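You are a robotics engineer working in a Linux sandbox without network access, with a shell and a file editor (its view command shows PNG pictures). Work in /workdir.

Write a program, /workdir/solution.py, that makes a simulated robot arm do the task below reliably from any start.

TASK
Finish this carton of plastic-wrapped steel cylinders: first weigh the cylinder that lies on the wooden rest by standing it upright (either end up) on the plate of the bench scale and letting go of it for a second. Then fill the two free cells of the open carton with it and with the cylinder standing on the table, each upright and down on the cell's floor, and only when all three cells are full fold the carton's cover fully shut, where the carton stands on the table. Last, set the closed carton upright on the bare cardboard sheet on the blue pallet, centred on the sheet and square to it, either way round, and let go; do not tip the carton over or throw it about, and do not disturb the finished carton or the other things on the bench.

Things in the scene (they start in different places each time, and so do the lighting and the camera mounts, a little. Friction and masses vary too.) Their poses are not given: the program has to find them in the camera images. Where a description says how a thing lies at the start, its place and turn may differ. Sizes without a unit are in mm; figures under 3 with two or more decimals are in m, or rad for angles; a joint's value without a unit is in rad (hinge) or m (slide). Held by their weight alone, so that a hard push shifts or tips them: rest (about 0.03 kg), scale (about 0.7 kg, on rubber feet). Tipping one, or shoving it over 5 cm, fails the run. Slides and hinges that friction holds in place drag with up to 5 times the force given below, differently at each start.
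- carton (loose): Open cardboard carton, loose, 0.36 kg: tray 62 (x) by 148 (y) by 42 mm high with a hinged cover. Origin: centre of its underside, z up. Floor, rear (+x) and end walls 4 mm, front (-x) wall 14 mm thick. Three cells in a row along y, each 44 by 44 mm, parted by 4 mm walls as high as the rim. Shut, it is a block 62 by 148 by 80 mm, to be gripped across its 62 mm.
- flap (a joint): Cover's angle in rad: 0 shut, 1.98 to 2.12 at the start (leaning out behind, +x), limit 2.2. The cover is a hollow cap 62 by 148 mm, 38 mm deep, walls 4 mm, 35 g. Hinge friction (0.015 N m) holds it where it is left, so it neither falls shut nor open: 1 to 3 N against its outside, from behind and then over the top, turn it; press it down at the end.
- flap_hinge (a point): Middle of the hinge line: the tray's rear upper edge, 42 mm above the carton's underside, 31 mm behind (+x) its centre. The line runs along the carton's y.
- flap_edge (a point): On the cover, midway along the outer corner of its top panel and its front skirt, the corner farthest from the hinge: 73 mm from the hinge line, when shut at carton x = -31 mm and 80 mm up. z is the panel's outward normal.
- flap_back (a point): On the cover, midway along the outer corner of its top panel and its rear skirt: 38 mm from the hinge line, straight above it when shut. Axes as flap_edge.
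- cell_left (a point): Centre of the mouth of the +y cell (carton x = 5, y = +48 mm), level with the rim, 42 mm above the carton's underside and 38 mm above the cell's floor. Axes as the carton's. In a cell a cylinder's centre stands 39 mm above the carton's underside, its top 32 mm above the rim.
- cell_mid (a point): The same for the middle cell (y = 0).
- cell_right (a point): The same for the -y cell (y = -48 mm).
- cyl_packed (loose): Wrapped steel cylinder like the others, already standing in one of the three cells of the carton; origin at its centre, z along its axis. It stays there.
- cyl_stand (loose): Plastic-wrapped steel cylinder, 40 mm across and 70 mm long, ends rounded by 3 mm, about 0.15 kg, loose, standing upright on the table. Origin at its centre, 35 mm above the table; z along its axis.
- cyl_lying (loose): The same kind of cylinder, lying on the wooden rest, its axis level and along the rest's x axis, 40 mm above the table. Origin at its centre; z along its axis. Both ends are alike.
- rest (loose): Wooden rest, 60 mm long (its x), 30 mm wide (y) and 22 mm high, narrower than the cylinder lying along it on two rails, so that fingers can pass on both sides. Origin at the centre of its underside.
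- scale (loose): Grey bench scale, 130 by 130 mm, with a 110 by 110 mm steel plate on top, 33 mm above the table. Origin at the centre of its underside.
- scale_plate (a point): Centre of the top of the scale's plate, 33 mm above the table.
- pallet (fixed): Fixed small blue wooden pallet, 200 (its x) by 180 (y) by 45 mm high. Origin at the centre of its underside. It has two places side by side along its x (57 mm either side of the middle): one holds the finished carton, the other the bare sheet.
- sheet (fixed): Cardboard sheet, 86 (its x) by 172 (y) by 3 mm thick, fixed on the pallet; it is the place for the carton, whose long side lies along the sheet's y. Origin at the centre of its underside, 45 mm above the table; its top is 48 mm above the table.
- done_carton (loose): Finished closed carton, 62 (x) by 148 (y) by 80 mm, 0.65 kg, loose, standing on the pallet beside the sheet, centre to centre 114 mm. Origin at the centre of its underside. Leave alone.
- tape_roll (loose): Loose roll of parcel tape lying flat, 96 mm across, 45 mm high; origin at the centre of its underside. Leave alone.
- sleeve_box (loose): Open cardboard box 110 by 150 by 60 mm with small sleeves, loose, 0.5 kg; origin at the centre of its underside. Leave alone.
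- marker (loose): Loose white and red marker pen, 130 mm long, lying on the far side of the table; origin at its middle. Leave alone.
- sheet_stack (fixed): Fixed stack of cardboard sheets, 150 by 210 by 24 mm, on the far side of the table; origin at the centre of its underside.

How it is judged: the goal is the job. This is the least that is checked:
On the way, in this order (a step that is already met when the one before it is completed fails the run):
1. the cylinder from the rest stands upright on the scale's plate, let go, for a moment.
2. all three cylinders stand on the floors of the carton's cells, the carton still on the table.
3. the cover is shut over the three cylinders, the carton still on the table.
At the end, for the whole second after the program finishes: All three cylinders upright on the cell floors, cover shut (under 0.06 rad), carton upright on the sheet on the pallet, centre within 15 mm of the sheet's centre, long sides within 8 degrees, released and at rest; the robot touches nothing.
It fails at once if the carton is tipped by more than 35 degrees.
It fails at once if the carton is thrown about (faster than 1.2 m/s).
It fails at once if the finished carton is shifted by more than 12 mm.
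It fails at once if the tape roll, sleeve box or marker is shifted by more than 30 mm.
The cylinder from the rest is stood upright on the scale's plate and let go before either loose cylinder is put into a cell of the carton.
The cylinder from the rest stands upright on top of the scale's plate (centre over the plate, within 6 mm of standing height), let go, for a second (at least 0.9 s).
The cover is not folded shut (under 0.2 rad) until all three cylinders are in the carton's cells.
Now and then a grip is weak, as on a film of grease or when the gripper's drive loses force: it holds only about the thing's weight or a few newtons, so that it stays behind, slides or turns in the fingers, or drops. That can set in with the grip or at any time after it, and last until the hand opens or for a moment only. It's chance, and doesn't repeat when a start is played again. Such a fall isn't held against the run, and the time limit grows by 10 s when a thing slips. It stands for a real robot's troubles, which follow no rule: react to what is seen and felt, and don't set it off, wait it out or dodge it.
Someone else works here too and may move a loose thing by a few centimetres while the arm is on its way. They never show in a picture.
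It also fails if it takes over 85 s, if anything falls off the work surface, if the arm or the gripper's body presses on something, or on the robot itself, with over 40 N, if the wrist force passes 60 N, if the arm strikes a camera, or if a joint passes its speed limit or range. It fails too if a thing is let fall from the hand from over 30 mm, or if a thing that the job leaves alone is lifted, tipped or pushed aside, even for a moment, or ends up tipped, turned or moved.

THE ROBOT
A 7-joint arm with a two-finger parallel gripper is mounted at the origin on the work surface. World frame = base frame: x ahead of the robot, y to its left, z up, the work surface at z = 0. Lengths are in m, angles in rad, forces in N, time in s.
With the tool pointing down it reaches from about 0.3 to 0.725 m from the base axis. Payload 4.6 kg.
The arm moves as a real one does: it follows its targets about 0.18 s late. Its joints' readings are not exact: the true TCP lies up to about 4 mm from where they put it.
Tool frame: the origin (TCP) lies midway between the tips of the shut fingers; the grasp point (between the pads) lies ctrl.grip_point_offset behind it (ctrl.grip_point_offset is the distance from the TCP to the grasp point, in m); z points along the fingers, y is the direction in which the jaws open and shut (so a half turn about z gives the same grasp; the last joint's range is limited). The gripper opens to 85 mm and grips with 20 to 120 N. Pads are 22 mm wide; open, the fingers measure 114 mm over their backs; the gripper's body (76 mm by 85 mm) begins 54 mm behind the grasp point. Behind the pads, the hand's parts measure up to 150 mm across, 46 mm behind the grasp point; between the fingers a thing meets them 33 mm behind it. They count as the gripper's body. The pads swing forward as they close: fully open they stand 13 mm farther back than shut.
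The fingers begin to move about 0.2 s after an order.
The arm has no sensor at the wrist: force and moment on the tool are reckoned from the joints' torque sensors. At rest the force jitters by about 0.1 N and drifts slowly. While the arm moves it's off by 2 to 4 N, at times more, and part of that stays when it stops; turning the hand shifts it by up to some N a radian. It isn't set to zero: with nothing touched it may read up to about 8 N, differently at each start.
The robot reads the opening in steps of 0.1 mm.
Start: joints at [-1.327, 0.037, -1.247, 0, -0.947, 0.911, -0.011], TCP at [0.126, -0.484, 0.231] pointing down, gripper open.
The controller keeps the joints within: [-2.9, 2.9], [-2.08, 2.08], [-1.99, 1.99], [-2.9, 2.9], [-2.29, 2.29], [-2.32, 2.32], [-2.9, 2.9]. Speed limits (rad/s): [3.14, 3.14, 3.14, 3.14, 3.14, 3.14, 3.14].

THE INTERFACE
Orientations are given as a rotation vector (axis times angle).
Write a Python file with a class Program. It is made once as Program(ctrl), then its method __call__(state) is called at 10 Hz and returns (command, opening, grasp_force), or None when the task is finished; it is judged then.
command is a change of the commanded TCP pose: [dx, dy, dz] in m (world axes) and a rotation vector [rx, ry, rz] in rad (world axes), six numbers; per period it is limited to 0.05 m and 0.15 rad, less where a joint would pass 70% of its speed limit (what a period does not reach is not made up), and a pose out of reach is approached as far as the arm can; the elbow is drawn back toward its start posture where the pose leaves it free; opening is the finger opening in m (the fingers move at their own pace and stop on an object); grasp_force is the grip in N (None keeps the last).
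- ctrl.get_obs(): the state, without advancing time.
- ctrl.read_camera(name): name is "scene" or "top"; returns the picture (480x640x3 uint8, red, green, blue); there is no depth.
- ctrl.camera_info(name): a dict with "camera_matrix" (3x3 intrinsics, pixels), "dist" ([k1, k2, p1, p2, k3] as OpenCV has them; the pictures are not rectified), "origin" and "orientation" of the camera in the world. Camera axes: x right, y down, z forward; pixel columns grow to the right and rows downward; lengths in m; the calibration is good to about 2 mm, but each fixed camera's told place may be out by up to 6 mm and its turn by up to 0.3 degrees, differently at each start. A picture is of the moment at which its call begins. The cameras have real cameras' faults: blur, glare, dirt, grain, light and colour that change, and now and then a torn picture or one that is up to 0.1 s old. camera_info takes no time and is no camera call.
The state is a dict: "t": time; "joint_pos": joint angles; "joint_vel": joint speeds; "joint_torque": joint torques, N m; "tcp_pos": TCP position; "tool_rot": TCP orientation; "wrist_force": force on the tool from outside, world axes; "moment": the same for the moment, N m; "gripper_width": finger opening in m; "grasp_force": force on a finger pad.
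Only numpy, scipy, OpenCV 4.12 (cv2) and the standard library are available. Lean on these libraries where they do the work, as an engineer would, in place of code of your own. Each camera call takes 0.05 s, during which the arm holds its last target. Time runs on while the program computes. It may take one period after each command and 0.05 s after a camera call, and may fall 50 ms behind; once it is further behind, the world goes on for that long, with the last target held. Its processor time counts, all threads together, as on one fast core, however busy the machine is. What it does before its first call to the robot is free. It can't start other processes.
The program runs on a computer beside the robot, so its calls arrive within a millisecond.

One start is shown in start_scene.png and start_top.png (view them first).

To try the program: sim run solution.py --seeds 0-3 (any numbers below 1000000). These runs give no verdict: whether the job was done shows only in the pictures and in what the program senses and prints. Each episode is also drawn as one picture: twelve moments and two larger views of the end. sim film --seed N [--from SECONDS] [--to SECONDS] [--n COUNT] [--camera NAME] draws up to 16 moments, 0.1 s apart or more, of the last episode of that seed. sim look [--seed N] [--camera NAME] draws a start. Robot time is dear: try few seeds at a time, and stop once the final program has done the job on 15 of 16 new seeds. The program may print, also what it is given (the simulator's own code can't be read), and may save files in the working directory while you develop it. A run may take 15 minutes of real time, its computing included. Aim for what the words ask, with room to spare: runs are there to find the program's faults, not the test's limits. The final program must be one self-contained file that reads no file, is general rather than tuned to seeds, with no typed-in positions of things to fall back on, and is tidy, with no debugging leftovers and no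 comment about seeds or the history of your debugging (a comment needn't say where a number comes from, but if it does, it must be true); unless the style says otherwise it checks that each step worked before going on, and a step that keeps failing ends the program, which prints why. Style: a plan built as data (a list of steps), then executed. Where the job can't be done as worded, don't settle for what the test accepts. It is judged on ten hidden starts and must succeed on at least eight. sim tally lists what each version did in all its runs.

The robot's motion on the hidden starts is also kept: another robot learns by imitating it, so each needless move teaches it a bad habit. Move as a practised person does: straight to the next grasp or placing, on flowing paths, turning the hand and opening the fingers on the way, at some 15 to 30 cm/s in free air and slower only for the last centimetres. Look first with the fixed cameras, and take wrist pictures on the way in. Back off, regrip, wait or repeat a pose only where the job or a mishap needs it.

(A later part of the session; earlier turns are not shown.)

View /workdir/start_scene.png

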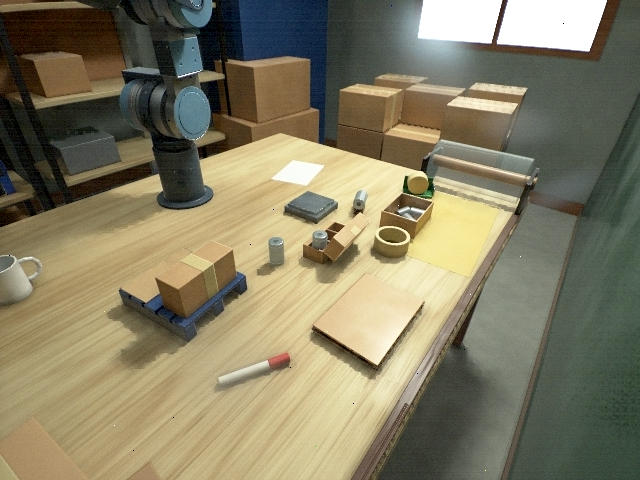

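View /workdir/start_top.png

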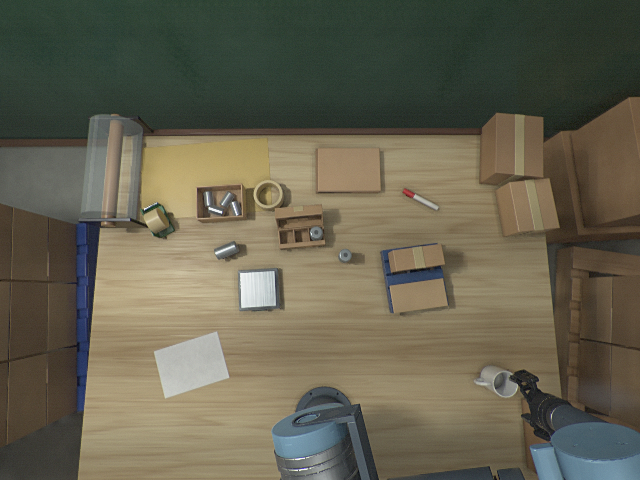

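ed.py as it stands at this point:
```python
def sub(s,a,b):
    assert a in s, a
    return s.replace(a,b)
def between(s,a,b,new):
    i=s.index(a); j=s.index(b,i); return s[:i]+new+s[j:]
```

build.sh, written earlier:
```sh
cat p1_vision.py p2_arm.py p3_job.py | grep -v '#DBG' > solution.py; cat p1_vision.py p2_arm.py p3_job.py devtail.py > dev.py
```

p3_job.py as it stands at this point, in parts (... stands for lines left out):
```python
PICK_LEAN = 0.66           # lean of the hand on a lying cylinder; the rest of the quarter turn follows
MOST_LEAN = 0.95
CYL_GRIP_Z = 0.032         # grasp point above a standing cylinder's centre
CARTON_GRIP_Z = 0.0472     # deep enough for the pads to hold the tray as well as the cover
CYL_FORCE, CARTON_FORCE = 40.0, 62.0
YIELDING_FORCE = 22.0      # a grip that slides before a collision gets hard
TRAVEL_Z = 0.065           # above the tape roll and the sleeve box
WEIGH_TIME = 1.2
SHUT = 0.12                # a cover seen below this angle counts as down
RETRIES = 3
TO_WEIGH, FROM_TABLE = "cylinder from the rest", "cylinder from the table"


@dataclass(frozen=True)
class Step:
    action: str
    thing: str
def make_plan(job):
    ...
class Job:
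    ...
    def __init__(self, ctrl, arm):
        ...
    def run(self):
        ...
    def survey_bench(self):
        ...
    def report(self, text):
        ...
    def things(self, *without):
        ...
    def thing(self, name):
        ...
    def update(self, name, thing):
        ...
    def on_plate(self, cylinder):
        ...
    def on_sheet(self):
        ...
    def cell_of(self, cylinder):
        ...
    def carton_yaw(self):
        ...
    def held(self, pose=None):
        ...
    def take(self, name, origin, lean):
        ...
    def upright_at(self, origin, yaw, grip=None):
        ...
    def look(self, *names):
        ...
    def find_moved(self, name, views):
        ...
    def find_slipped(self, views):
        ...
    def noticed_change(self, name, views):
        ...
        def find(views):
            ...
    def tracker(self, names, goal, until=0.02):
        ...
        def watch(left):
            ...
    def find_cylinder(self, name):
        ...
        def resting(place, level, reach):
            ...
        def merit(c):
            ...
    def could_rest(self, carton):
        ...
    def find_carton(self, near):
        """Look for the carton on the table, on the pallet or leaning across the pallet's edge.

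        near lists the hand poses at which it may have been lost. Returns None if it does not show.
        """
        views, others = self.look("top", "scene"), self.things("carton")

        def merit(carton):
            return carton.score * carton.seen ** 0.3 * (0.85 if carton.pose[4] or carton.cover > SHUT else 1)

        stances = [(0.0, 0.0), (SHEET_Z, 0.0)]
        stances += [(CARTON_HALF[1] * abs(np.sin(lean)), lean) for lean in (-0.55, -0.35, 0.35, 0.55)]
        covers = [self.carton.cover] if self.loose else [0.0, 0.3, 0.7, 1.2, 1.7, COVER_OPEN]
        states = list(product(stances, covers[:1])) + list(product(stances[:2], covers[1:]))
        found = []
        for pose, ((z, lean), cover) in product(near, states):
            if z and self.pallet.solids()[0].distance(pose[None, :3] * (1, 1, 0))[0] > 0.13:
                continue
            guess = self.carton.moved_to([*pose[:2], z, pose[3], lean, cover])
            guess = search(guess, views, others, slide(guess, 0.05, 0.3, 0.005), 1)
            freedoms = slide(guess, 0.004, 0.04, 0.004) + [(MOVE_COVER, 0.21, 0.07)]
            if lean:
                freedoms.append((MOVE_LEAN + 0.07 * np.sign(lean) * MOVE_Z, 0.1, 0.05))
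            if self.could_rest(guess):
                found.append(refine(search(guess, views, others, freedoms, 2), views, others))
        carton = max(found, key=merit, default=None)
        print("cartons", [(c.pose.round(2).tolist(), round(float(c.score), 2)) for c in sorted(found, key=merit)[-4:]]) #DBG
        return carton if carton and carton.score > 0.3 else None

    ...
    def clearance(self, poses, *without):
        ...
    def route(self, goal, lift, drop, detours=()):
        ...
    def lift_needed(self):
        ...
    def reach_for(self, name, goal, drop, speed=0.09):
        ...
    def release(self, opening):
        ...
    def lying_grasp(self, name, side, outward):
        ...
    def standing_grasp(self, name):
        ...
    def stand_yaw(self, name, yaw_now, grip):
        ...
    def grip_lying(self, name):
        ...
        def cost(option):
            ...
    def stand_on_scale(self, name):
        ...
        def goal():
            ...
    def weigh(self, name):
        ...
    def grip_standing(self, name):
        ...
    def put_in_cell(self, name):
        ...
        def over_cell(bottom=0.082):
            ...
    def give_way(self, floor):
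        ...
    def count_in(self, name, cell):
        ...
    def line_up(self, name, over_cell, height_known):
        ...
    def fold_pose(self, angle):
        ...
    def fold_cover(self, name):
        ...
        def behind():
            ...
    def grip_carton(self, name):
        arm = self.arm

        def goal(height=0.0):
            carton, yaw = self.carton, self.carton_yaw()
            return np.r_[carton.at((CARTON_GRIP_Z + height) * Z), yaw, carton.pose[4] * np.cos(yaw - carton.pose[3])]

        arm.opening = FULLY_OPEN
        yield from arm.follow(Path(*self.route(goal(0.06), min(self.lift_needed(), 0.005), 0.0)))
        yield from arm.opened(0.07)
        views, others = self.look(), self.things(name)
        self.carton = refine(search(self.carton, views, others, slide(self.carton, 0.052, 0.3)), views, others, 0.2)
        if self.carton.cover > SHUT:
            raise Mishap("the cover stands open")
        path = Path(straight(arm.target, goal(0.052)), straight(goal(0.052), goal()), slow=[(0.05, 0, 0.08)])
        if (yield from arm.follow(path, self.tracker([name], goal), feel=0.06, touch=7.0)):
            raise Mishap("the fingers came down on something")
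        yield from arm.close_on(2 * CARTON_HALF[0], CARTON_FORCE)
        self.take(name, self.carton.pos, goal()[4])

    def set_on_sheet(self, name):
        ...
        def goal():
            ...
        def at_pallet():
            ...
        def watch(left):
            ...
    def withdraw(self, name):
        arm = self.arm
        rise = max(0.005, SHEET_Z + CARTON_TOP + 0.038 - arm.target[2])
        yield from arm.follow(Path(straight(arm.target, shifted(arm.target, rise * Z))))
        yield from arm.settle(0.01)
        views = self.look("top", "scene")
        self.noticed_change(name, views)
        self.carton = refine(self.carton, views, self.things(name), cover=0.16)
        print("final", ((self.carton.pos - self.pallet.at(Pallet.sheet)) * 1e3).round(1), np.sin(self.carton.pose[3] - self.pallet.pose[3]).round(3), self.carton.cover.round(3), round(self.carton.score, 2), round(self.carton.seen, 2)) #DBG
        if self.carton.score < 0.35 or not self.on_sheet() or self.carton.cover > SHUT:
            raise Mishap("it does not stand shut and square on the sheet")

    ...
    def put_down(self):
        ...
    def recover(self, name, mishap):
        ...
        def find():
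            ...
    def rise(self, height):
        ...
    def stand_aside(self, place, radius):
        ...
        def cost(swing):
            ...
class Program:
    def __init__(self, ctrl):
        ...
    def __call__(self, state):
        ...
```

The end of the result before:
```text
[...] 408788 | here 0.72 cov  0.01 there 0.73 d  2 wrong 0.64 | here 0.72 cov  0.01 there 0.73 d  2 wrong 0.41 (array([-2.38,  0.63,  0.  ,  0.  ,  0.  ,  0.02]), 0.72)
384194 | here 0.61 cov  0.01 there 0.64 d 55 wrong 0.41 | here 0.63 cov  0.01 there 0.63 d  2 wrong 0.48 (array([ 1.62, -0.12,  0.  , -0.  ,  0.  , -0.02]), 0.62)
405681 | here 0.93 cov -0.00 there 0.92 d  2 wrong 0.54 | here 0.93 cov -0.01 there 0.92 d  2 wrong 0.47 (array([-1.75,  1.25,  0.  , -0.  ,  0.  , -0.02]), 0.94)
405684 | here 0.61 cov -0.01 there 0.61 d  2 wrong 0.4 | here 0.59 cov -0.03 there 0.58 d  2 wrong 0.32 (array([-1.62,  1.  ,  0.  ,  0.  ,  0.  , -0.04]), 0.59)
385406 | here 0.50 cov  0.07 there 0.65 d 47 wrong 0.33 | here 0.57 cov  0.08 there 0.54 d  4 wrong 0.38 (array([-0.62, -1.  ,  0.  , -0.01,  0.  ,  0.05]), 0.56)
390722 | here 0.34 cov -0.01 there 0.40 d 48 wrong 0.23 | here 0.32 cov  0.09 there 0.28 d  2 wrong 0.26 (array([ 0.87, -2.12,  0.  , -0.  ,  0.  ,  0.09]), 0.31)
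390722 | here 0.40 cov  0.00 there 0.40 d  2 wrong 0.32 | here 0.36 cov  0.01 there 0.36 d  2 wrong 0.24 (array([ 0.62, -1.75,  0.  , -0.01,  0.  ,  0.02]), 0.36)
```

```bash
cd /workdir && python - <<'E'
from ed import *
s=open('p3_job.py').read()
s=sub(s,"self.things(name), cover=0.16)","self.things(name), cover=0.28)")
s=sub(s,"if self.carton.score < 0.35 or not self.on_sheet() or self.carton.cover > SHUT:","if self.carton.score < 0.18 or not self.on_sheet() or self.carton.cover > GAPING:")
s=sub(s,"RETRIES = 3\n","GAPING = 0.2               # a cover felt to be down is only doubted if seen above this angle\nRETRIES = 3\n")
s=sub(s,"carton.score > 0.3 else None","carton.score > 0.28 else None")
s=between(s,"        self.carton = refine(search(self.carton, views, others, slide(self.carton, 0.052","        if (yield from arm.follow(path, self.tracker([name], goal), feel=0.06","""        here, there = (refine(search(self.carton, views, others, slide(self.carton, *reach)), views, others, 0.28)
                       for reach in ((0.004, 0.04), (0.052, 0.3)))
        print("regrip", round(here.score, 2), round(there.score, 2), ((here.pose - self.carton.pose)[[0, 1, 5]] * 1e3).round(1)) #DBG
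        self.carton = there if there.score > 1.25 * here.score else here
        if self.carton.cover > GAPING:
            raise Mishap("the cover stands open")
        wary = any(step.thing == name for step in self.failures)
        path = Path(straight(arm.target, goal(0.052)), straight(goal(0.052), goal()),
                    slow=[(0.05, 0, 0.08)] + wary * [(0.043, 0.029, 0.015)])
""")
open('p3_job.py','w').write(s)
E
sh build.sh; sim run dev.py --seeds 123-126 2>&1 | grep -v "hover\|bottom\|drawn\|printed" | cut -c1-200
```

```text
seed 123: ran (34.81 s, 0.61 s of it while the program computed)
  peaks (forces smoothed over 0.04 s; joint_speed as a share of its limit): {'wrist_N': 20.86, 'joint_speed': 0.38}; upsets: ['scale was moved 18 mm at 3.8 s']
    key 390722
    7.3 s: the scale has been moved
    regrip 0.54 0.54 [ -1.4   1.3 -27.5]
    sheet True 0.0485
    final [ 0.4 -2.5  0. ] 0.012 0.108 0.32 0.92
    33.4 s: done
    0.8:grip_lying 6.2:stand_on_scale 10.3:weigh 11.7:rel[0.9 0.9 0. ] 11.7:grip_standing 12.4:rel[ 2.2 -0.3  0. ] 12.4:put_in_cell 14.4:rel[-1.6  0.6  0. ] 16.6:grip_standing 19.4:rel[ 0.2 -0.   0. ]
seed 124: ran (36.48 s, 1.48 s of it while the program computed)
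  peaks (forces smoothed over 0.04 s; joint_speed as a share of its limit): {'wrist_N': 19.87, 'joint_speed': 0.39}
    key 412207
    regrip 0.78 0.78 [ -1.  -1. -15.]
    sheet True 0.0483
    final [0.5 0.4 0. ] -0.002 -0.022 0.68 0.83
    35.0 s: done
    1.2:grip_lying 6.6:stand_on_scale 10.9:weigh 12.3:rel[4.2 3.6 0. ] 12.3:grip_standing 13.1:rel[ 2.  -0.1  0. ] 13.1:put_in_cell 15.2:rel[-1.8 -1.8  0. ] 17.2:grip_standing 20.2:rel[ 1.5 -0.1  0. ]
seed 125: ran (37.49 s, 1.09 s of it while the program computed)
  peaks (forces smoothed over 0.04 s; joint_speed as a share of its limit): {'wrist_N': 32.73, 'joint_speed': 0.49}; upsets: ['scale was moved 32 mm at 4.3 s']
    key 386124
    8.6 s: the scale has been moved
    slipratio 0.66 0.88 [ 0.006 -0.188]
    slipratio 0.60 0.79 [0.004 0.   ]
    regrip 0.83 0.83 [ 1.2 -1.4  2.5]
    sheet True 0.048
    final [1.1 1.  0. ] 0.0 0.11 0.86 0.96
    36.1 s: done
    1.3:grip_lying 7.2:stand_on_scale 11.7:weigh 13.1:rel[-3.5 -2.6  0. ] 13.1:grip_standing 13.8:rel[ 1.5 -0.1  0. ] 13.8:put_in_cell 15.7:rel[-0.6 -1.1  0. ] 17.8:grip_standing 20.9:rel[-2.   0.2  0
seed 126: ran (37.5 s, 1.15 s of it while the program computed)
  peaks (forces smoothed over 0.04 s; joint_speed as a share of its limit): {'wrist_N': 23.24, 'joint_speed': 0.46}; upsets: ['scale was moved 18 mm at 5.1 s']
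    key 388260
    8.2 s: the scale has been moved
    regrip 0.77 0.77 [ -0.7   0.  -10. ]
    sheet True 0.0483
    final [ 0.2 -1.5  0. ] -0.006 0.018 0.73 0.84
    36.1 s: done
    1.2:grip_lying 6.6:stand_on_scale 10.8:weigh 12.2:rel[-0.1  1.7  0. ] 12.2:grip_standing 13.0:rel[1.7 0.4 0. ] 13.0:put_in_cell 15.2:rel[-1.8  0.5  0. ] 17.3:grip_standing 20.8:rel[-0.7 -0.2  0. ]
4 run
```

```bash
cd /workdir && OMP_NUM_THREADS=1 python fin.py | tail -6
```

View /workdir/pics/t.png

```text
405684 [-1.25  1.12  0.   -0.01  0.   -0.01] 0.61 old 0.07
385406 [-0.62 -1.12  0.   -0.    0.    0.07] 0.50 old -0.05
390722 [-1.   -1.88  0.    0.    0.    0.01] 0.35 old 0.06
412207 [ 0.    0.88  0.    0.    0.   -0.04] 0.74 old 0.07
388260 [-0.13 -1.    0.    0.01  0.    0.03] 0.75 old 0.05
386124 [-0.62  2.12  0.   -0.    0.   -0.01] 0.81 old 0.06
```

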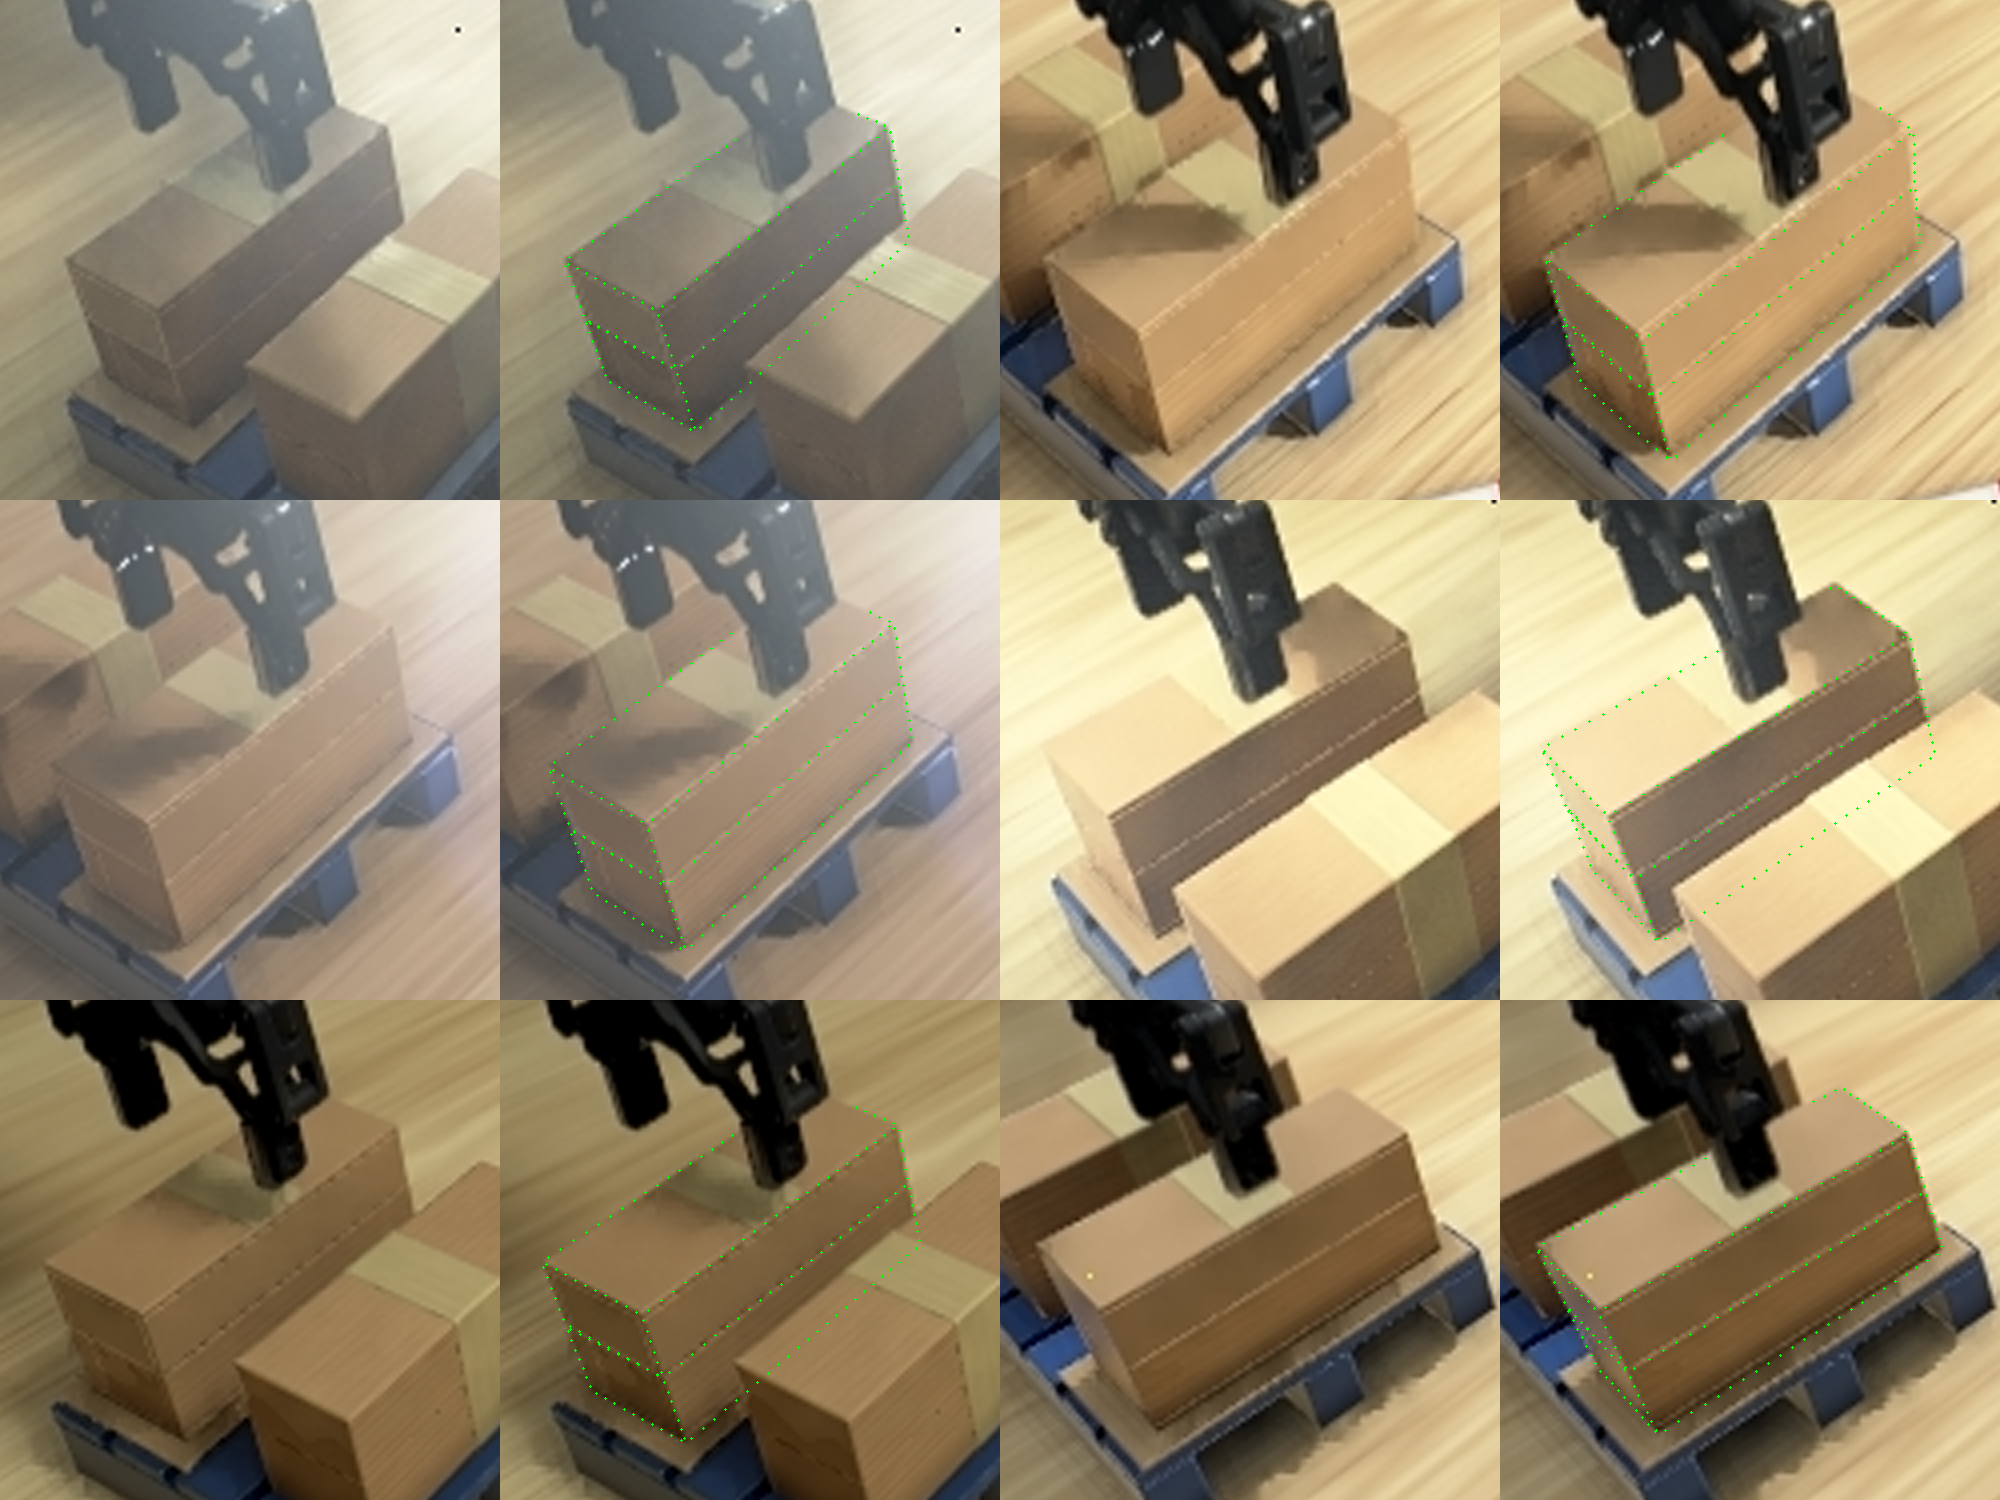

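```bash
cd /workdir && python -m pyflakes solution.py; awk 'length>120{print FILENAME": "FNR": "length}' solution.py; md5sum solution.py; sim run solution.py --seeds 140-143 2>&1 | grep -v printed | cut -c1-220;
```

```bash
cd /workdir && sim run solution.py --seeds 144-147 2>&1 | grep -v printed | cut -c1-220;
```

```text
366f8d045e76df6e24a17bcecc7aef22  solution.py
seed 140: ran (39.1 s, 2.45 s of it while the program computed)
  peaks (forces smoothed over 0.04 s; joint_speed as a share of its limit): {'wrist_N': 26.29, 'joint_speed': 0.66}; upsets: ['scale was moved 17 mm at 6.3 s']
    9.5 s: the scale has been moved
    37.7 s: done
seed 141: ran (36.53 s, 1.23 s of it while the program computed)
  peaks (forces smoothed over 0.04 s; joint_speed as a share of its limit): {'wrist_N': 27.2, 'joint_speed': 0.53}; upsets: ['scale was moved 33 mm at 4.6 s']
    7.6 s: the scale has been moved
    35.1 s: done
seed 142: ran (38.09 s, 1.89 s of it while the program computed)
  peaks (forces smoothed over 0.04 s; joint_speed as a share of its limit): {'wrist_N': 28.56, 'joint_speed': 0.44}
    12.9 s: put_in_cell (cylinder from the rest) failed: the grip is weak
    36.7 s: done
seed 143: ran (35.71 s, 0.96 s of it while the program computed)
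  peaks (forces smoothed over 0.04 s; joint_speed as a share of its limit): {'wrist_N': 22.5, 'joint_speed': 0.36}
    34.3 s: done
seed 140 drawn, picture: /workdir/pics/film_133_140.png
seed 141 drawn, picture: /workdir/pics/film_133_141.png
seed 142 drawn, picture: /workdir/pics/film_133_142.png
seed 143 drawn, picture: /workdir/pics/film_133_143.png
4 run
```

```text
seed 144: ran (36.05 s, 1.0 s of it while the program computed)
  peaks (forces smoothed over 0.04 s; joint_speed as a share of its limit): {'wrist_N': 26.91, 'joint_speed': 0.45}; upsets: ['scale was moved 30 mm at 3.5 s']
    7.8 s: the scale has been moved
    34.6 s: done
seed 145: ran (37.36 s, 1.36 s of it while the program computed)
  peaks (forces smoothed over 0.04 s; joint_speed as a share of its limit): {'wrist_N': 24.18, 'joint_speed': 0.64}
    35.8 s: done
seed 146: ran (39.31 s, 3.61 s of it while the program computed)
  peaks (forces smoothed over 0.04 s; joint_speed as a share of its limit): {'wrist_N': 21.85, 'joint_speed': 0.38}
    12.5 s: weigh (cylinder from the rest) failed: it does not stand on the plate
    37.9 s: done
seed 147: ran (41.6 s, 1.1 s of it while the program computed)
  peaks (forces smoothed over 0.04 s; joint_speed as a share of its limit): {'wrist_N': 25.34, 'joint_speed': 0.4}; upsets: ['scale was moved 27 mm at 4.5 s']
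    7.3 s: the scale has been moved
    31.7 s: set_on_sheet (carton) failed: the grip is weak
    40.2 s: done
seed 144 drawn, picture: /workdir/pics/film_137_144.png
seed 145 drawn, picture: /workdir/pics/film_137_145.png
seed 146 drawn, picture: /workdir/pics/film_137_146.png
seed 147 drawn, picture: /workdir/pics/film_137_147.png
4 run
```

```bash
cd /workdir && cat > mont.py <<'E'
import sys,cv2,numpy as np
T=[]
for f in sys.argv[1:]:
    im=cv2.imread(f); s=im[675:,600:][130:400,60:480]; t=im[675:,:600][110:330,130:480]
    x=np.hstack([cv2.resize(t,(430,270)),s]); cv2.putText(x,f.split('_')[-1][:-4],(5,25),0,.9,(0,0,255),2); T.append(x)
cv2.imwrite('pics/t.png',np.vstack([np.hstack(T[i:i+2]) for i in range(0,len(T),2)]))
E
python mont.py pics/film_133_14?.png pics/film_137_14?.png; sim film --seed 146 --from 9.5 --to 15.5 --n 12
```

View /workdir/pics/t.png

```text
picture: /workdir/pics/part_9_146.png
```

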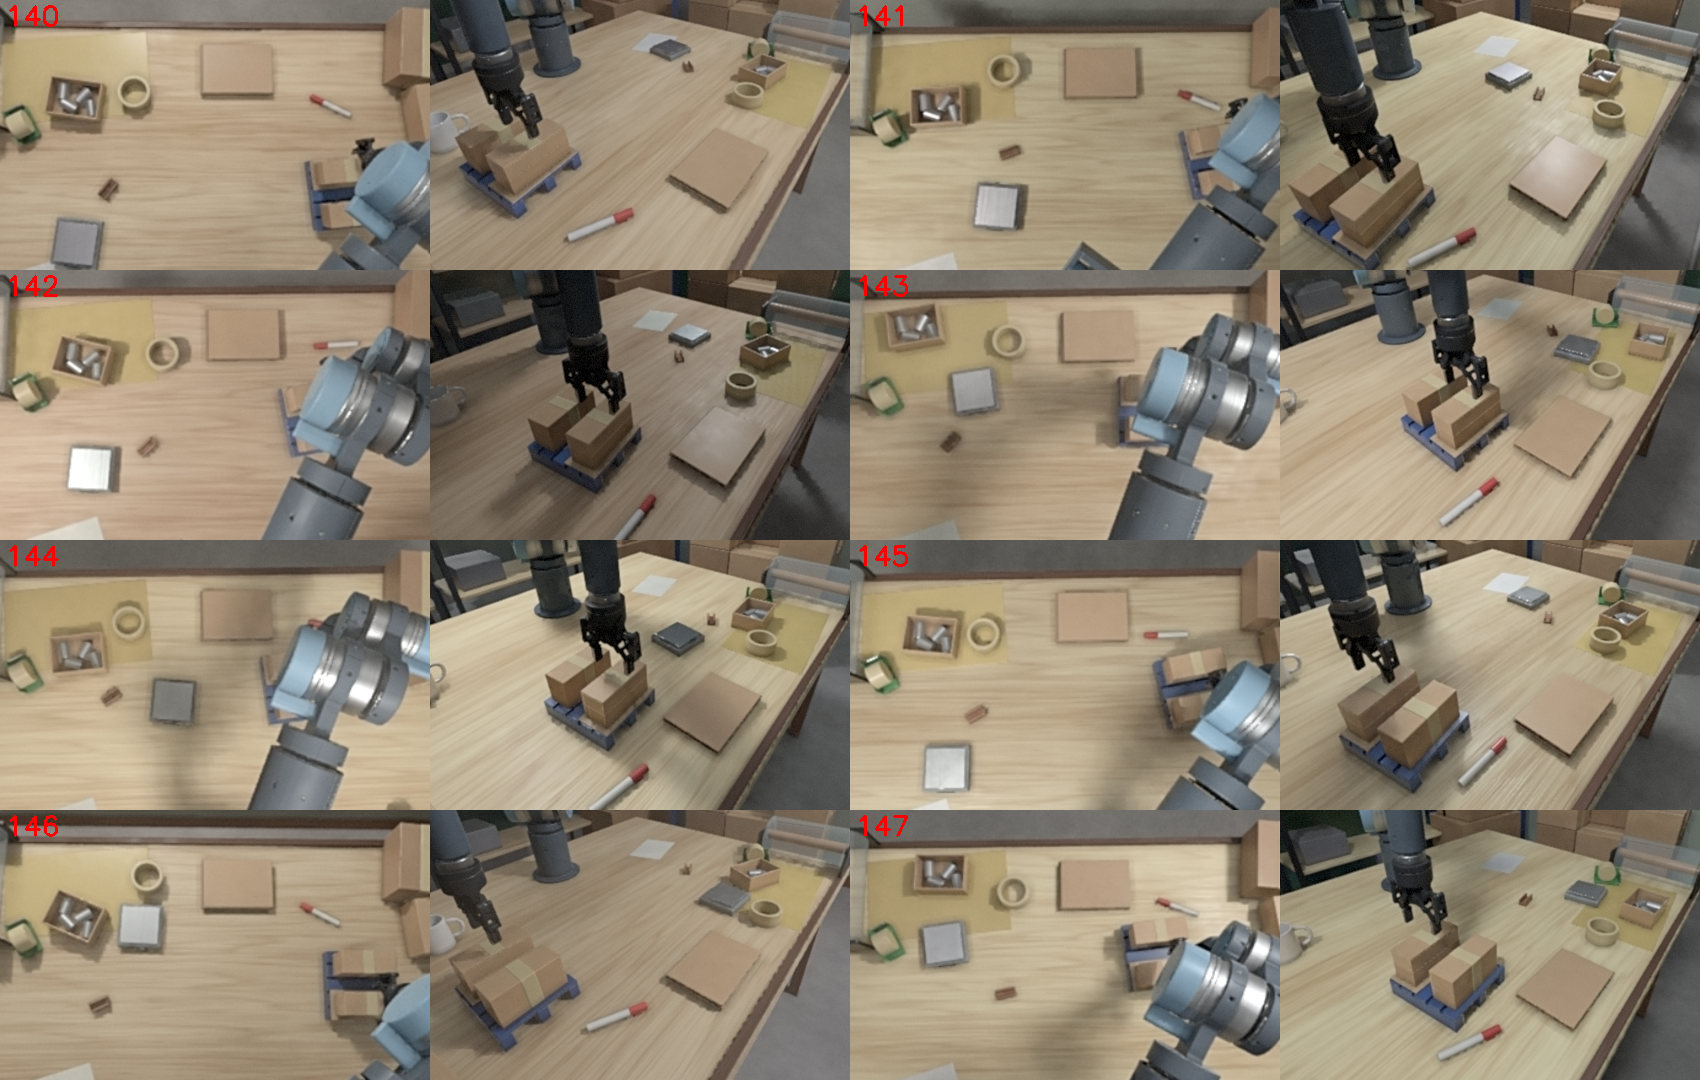

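View /workdir/pics/part_9_146.png

```bash
cd /workdir && md5sum solution.py; grep -n "def weigh" -A24 solution.py
```

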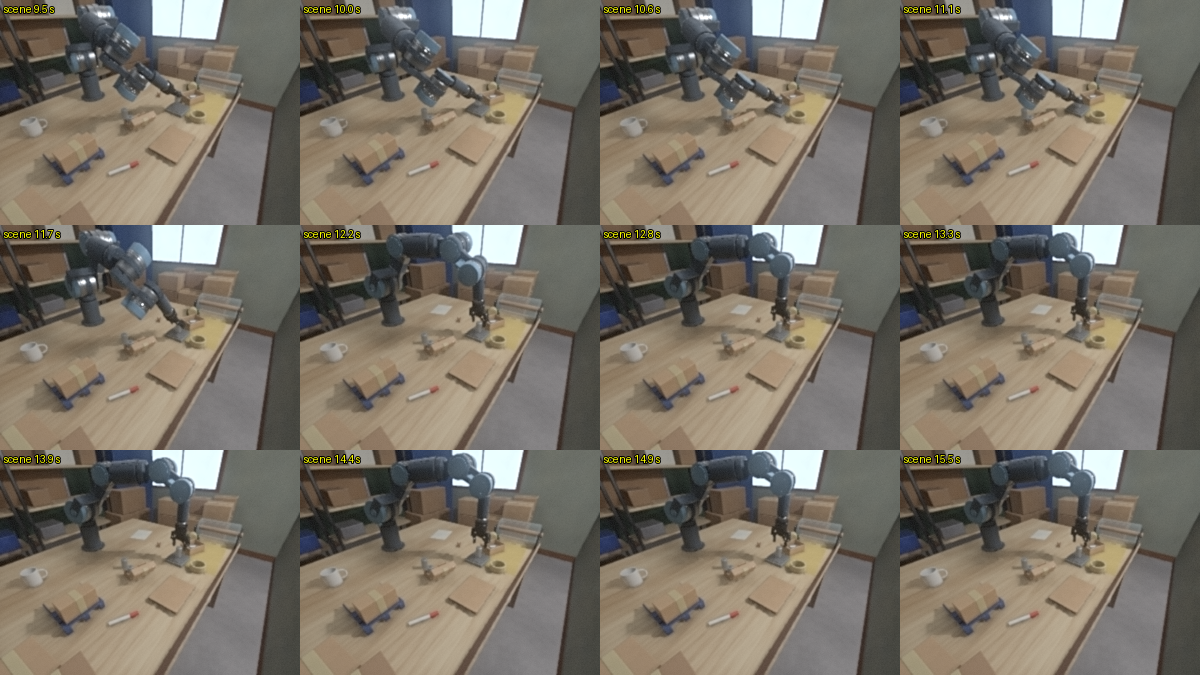

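```text
366f8d045e76df6e24a17bcecc7aef22  solution.py
1257:    def weigh(self, name):
1258-        """Leave the cylinder alone on the plate, while the open hand swings upright around it."""
1259-        end = self.arm.time + WEIGH_TIME
1260-        self.arm.opening = FULLY_OPEN
1261-        yield from self.reach_for(name, lambda: self.standing_grasp(name), 0.035)
1262-        yield from self.arm.settle(0.006)
1263-        expected = self.loose[name]
1264-        seen = search(expected, self.look(), self.things(name), slide(expected, 0.012))
1265-        if seen.score < 0.58:
1266-            seen = self.find_cylinder(name)
1267-        if not (seen and self.on_plate(seen)):
1268-            raise Mishap("it does not stand on the plate")
1269-        error = seen.pos - expected.pos
1270-        if np.linalg.norm(error) < 0.014:
1271-            away = unit((expected.pos - self.cameras["scene"].eye) * (1, 1, 0))
1272-            error -= 0.7 * (error @ away) * away   # distance from the camera is seen poorly
1273-            seen = seen.moved_to(expected.pose + along(error))
1274-            self.arm.relocate(0.8 * error)
1275-        self.loose[name] = seen
1276-        yield from self.arm.wait(end - self.arm.time)
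1277-        self.weighed = True
1278-
1279-    def grip_standing(self, name):
1280-        self.arm.open_above(CARTON_TOP + 0.005, FULLY_OPEN)
1281-        yield from self.reach_for(name, lambda: self.standing_grasp(name), 0.035)
```

```bash
cd /workdir && sim run solution.py --seeds 148-151 2>&1 | grep -v printed | cut -c1-220; sim run solution.py --seeds 152-155 2>&1 | grep -v printed | cut -c1-220
```

```text
seed 148: ran (41.2 s, 1.8 s of it while the program computed)
  peaks (forces smoothed over 0.04 s; joint_speed as a share of its limit): {'wrist_N': 25.66, 'joint_speed': 0.63}
    17.1 s: the cylinder from the rest caught on the rim
    39.8 s: done
seed 149: ran (36.83 s, 1.97 s of it while the program computed)
  peaks (forces smoothed over 0.04 s; joint_speed as a share of its limit): {'wrist_N': 21.59, 'joint_speed': 0.36}; upsets: ['cyl_stand was moved 23 mm at 3.7 s']
    18.6 s: the cylinder from the table has been moved
    35.4 s: done
seed 150: ran (44.42 s, 5.07 s of it while the program computed)
  peaks (forces smoothed over 0.04 s; joint_speed as a share of its limit): {'wrist_N': 20.47, 'joint_speed': 0.64}
    34.5 s: set_on_sheet (carton) failed: the grip is weak
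    43.0 s: done
seed 151: ran (36.31 s, 1.36 s of it while the program computed)
  peaks (forces smoothed over 0.04 s; joint_speed as a share of its limit): {'wrist_N': 22.8, 'joint_speed': 0.35}
    34.9 s: done
seed 148 drawn, picture: /workdir/pics/film_141_148.png
seed 149 drawn, picture: /workdir/pics/film_141_149.png
seed 150 drawn, picture: /workdir/pics/film_141_150.png
seed 151 drawn, picture: /workdir/pics/film_141_151.png
4 run
seed 152: ran (37.8 s, 1.8 s of it while the program computed)
  peaks (forces smoothed over 0.04 s; joint_speed as a share of its limit): {'wrist_N': 22.77, 'joint_speed': 0.4}; upsets: ['scale was moved 19 mm at 4.5 s']
    8.7 s: the scale has been moved
    36.4 s: done
seed 153: ran (36.18 s, 1.23 s of it while the program computed)
  peaks (forces smoothed over 0.04 s; joint_speed as a share of its limit): {'wrist_N': 38.89, 'joint_speed': 0.4}; upsets: ['scale was moved 26 mm at 3.8 s']
    7.9 s: the scale has been moved
    34.8 s: done
seed 154: ran (36.39 s, 1.44 s of it while the program computed)
  peaks (forces smoothed over 0.04 s; joint_speed as a share of its limit): {'wrist_N': 23.08, 'joint_speed': 0.38}
    35.0 s: done
seed 155: ran (36.55 s, 1.05 s of it while the program computed)
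  peaks (forces smoothed over 0.04 s; joint_speed as a share of its limit): {'wrist_N': 27.63, 'joint_speed': 0.35}
    35.1 s: done
seed 152 drawn, picture: /workdir/pics/film_145_152.png
seed 153 drawn, picture: /workdir/pics/film_145_153.png
seed 154 drawn, picture: /workdir/pics/film_145_154.png
seed 155 drawn, picture: /workdir/pics/film_145_155.png
4 run
```

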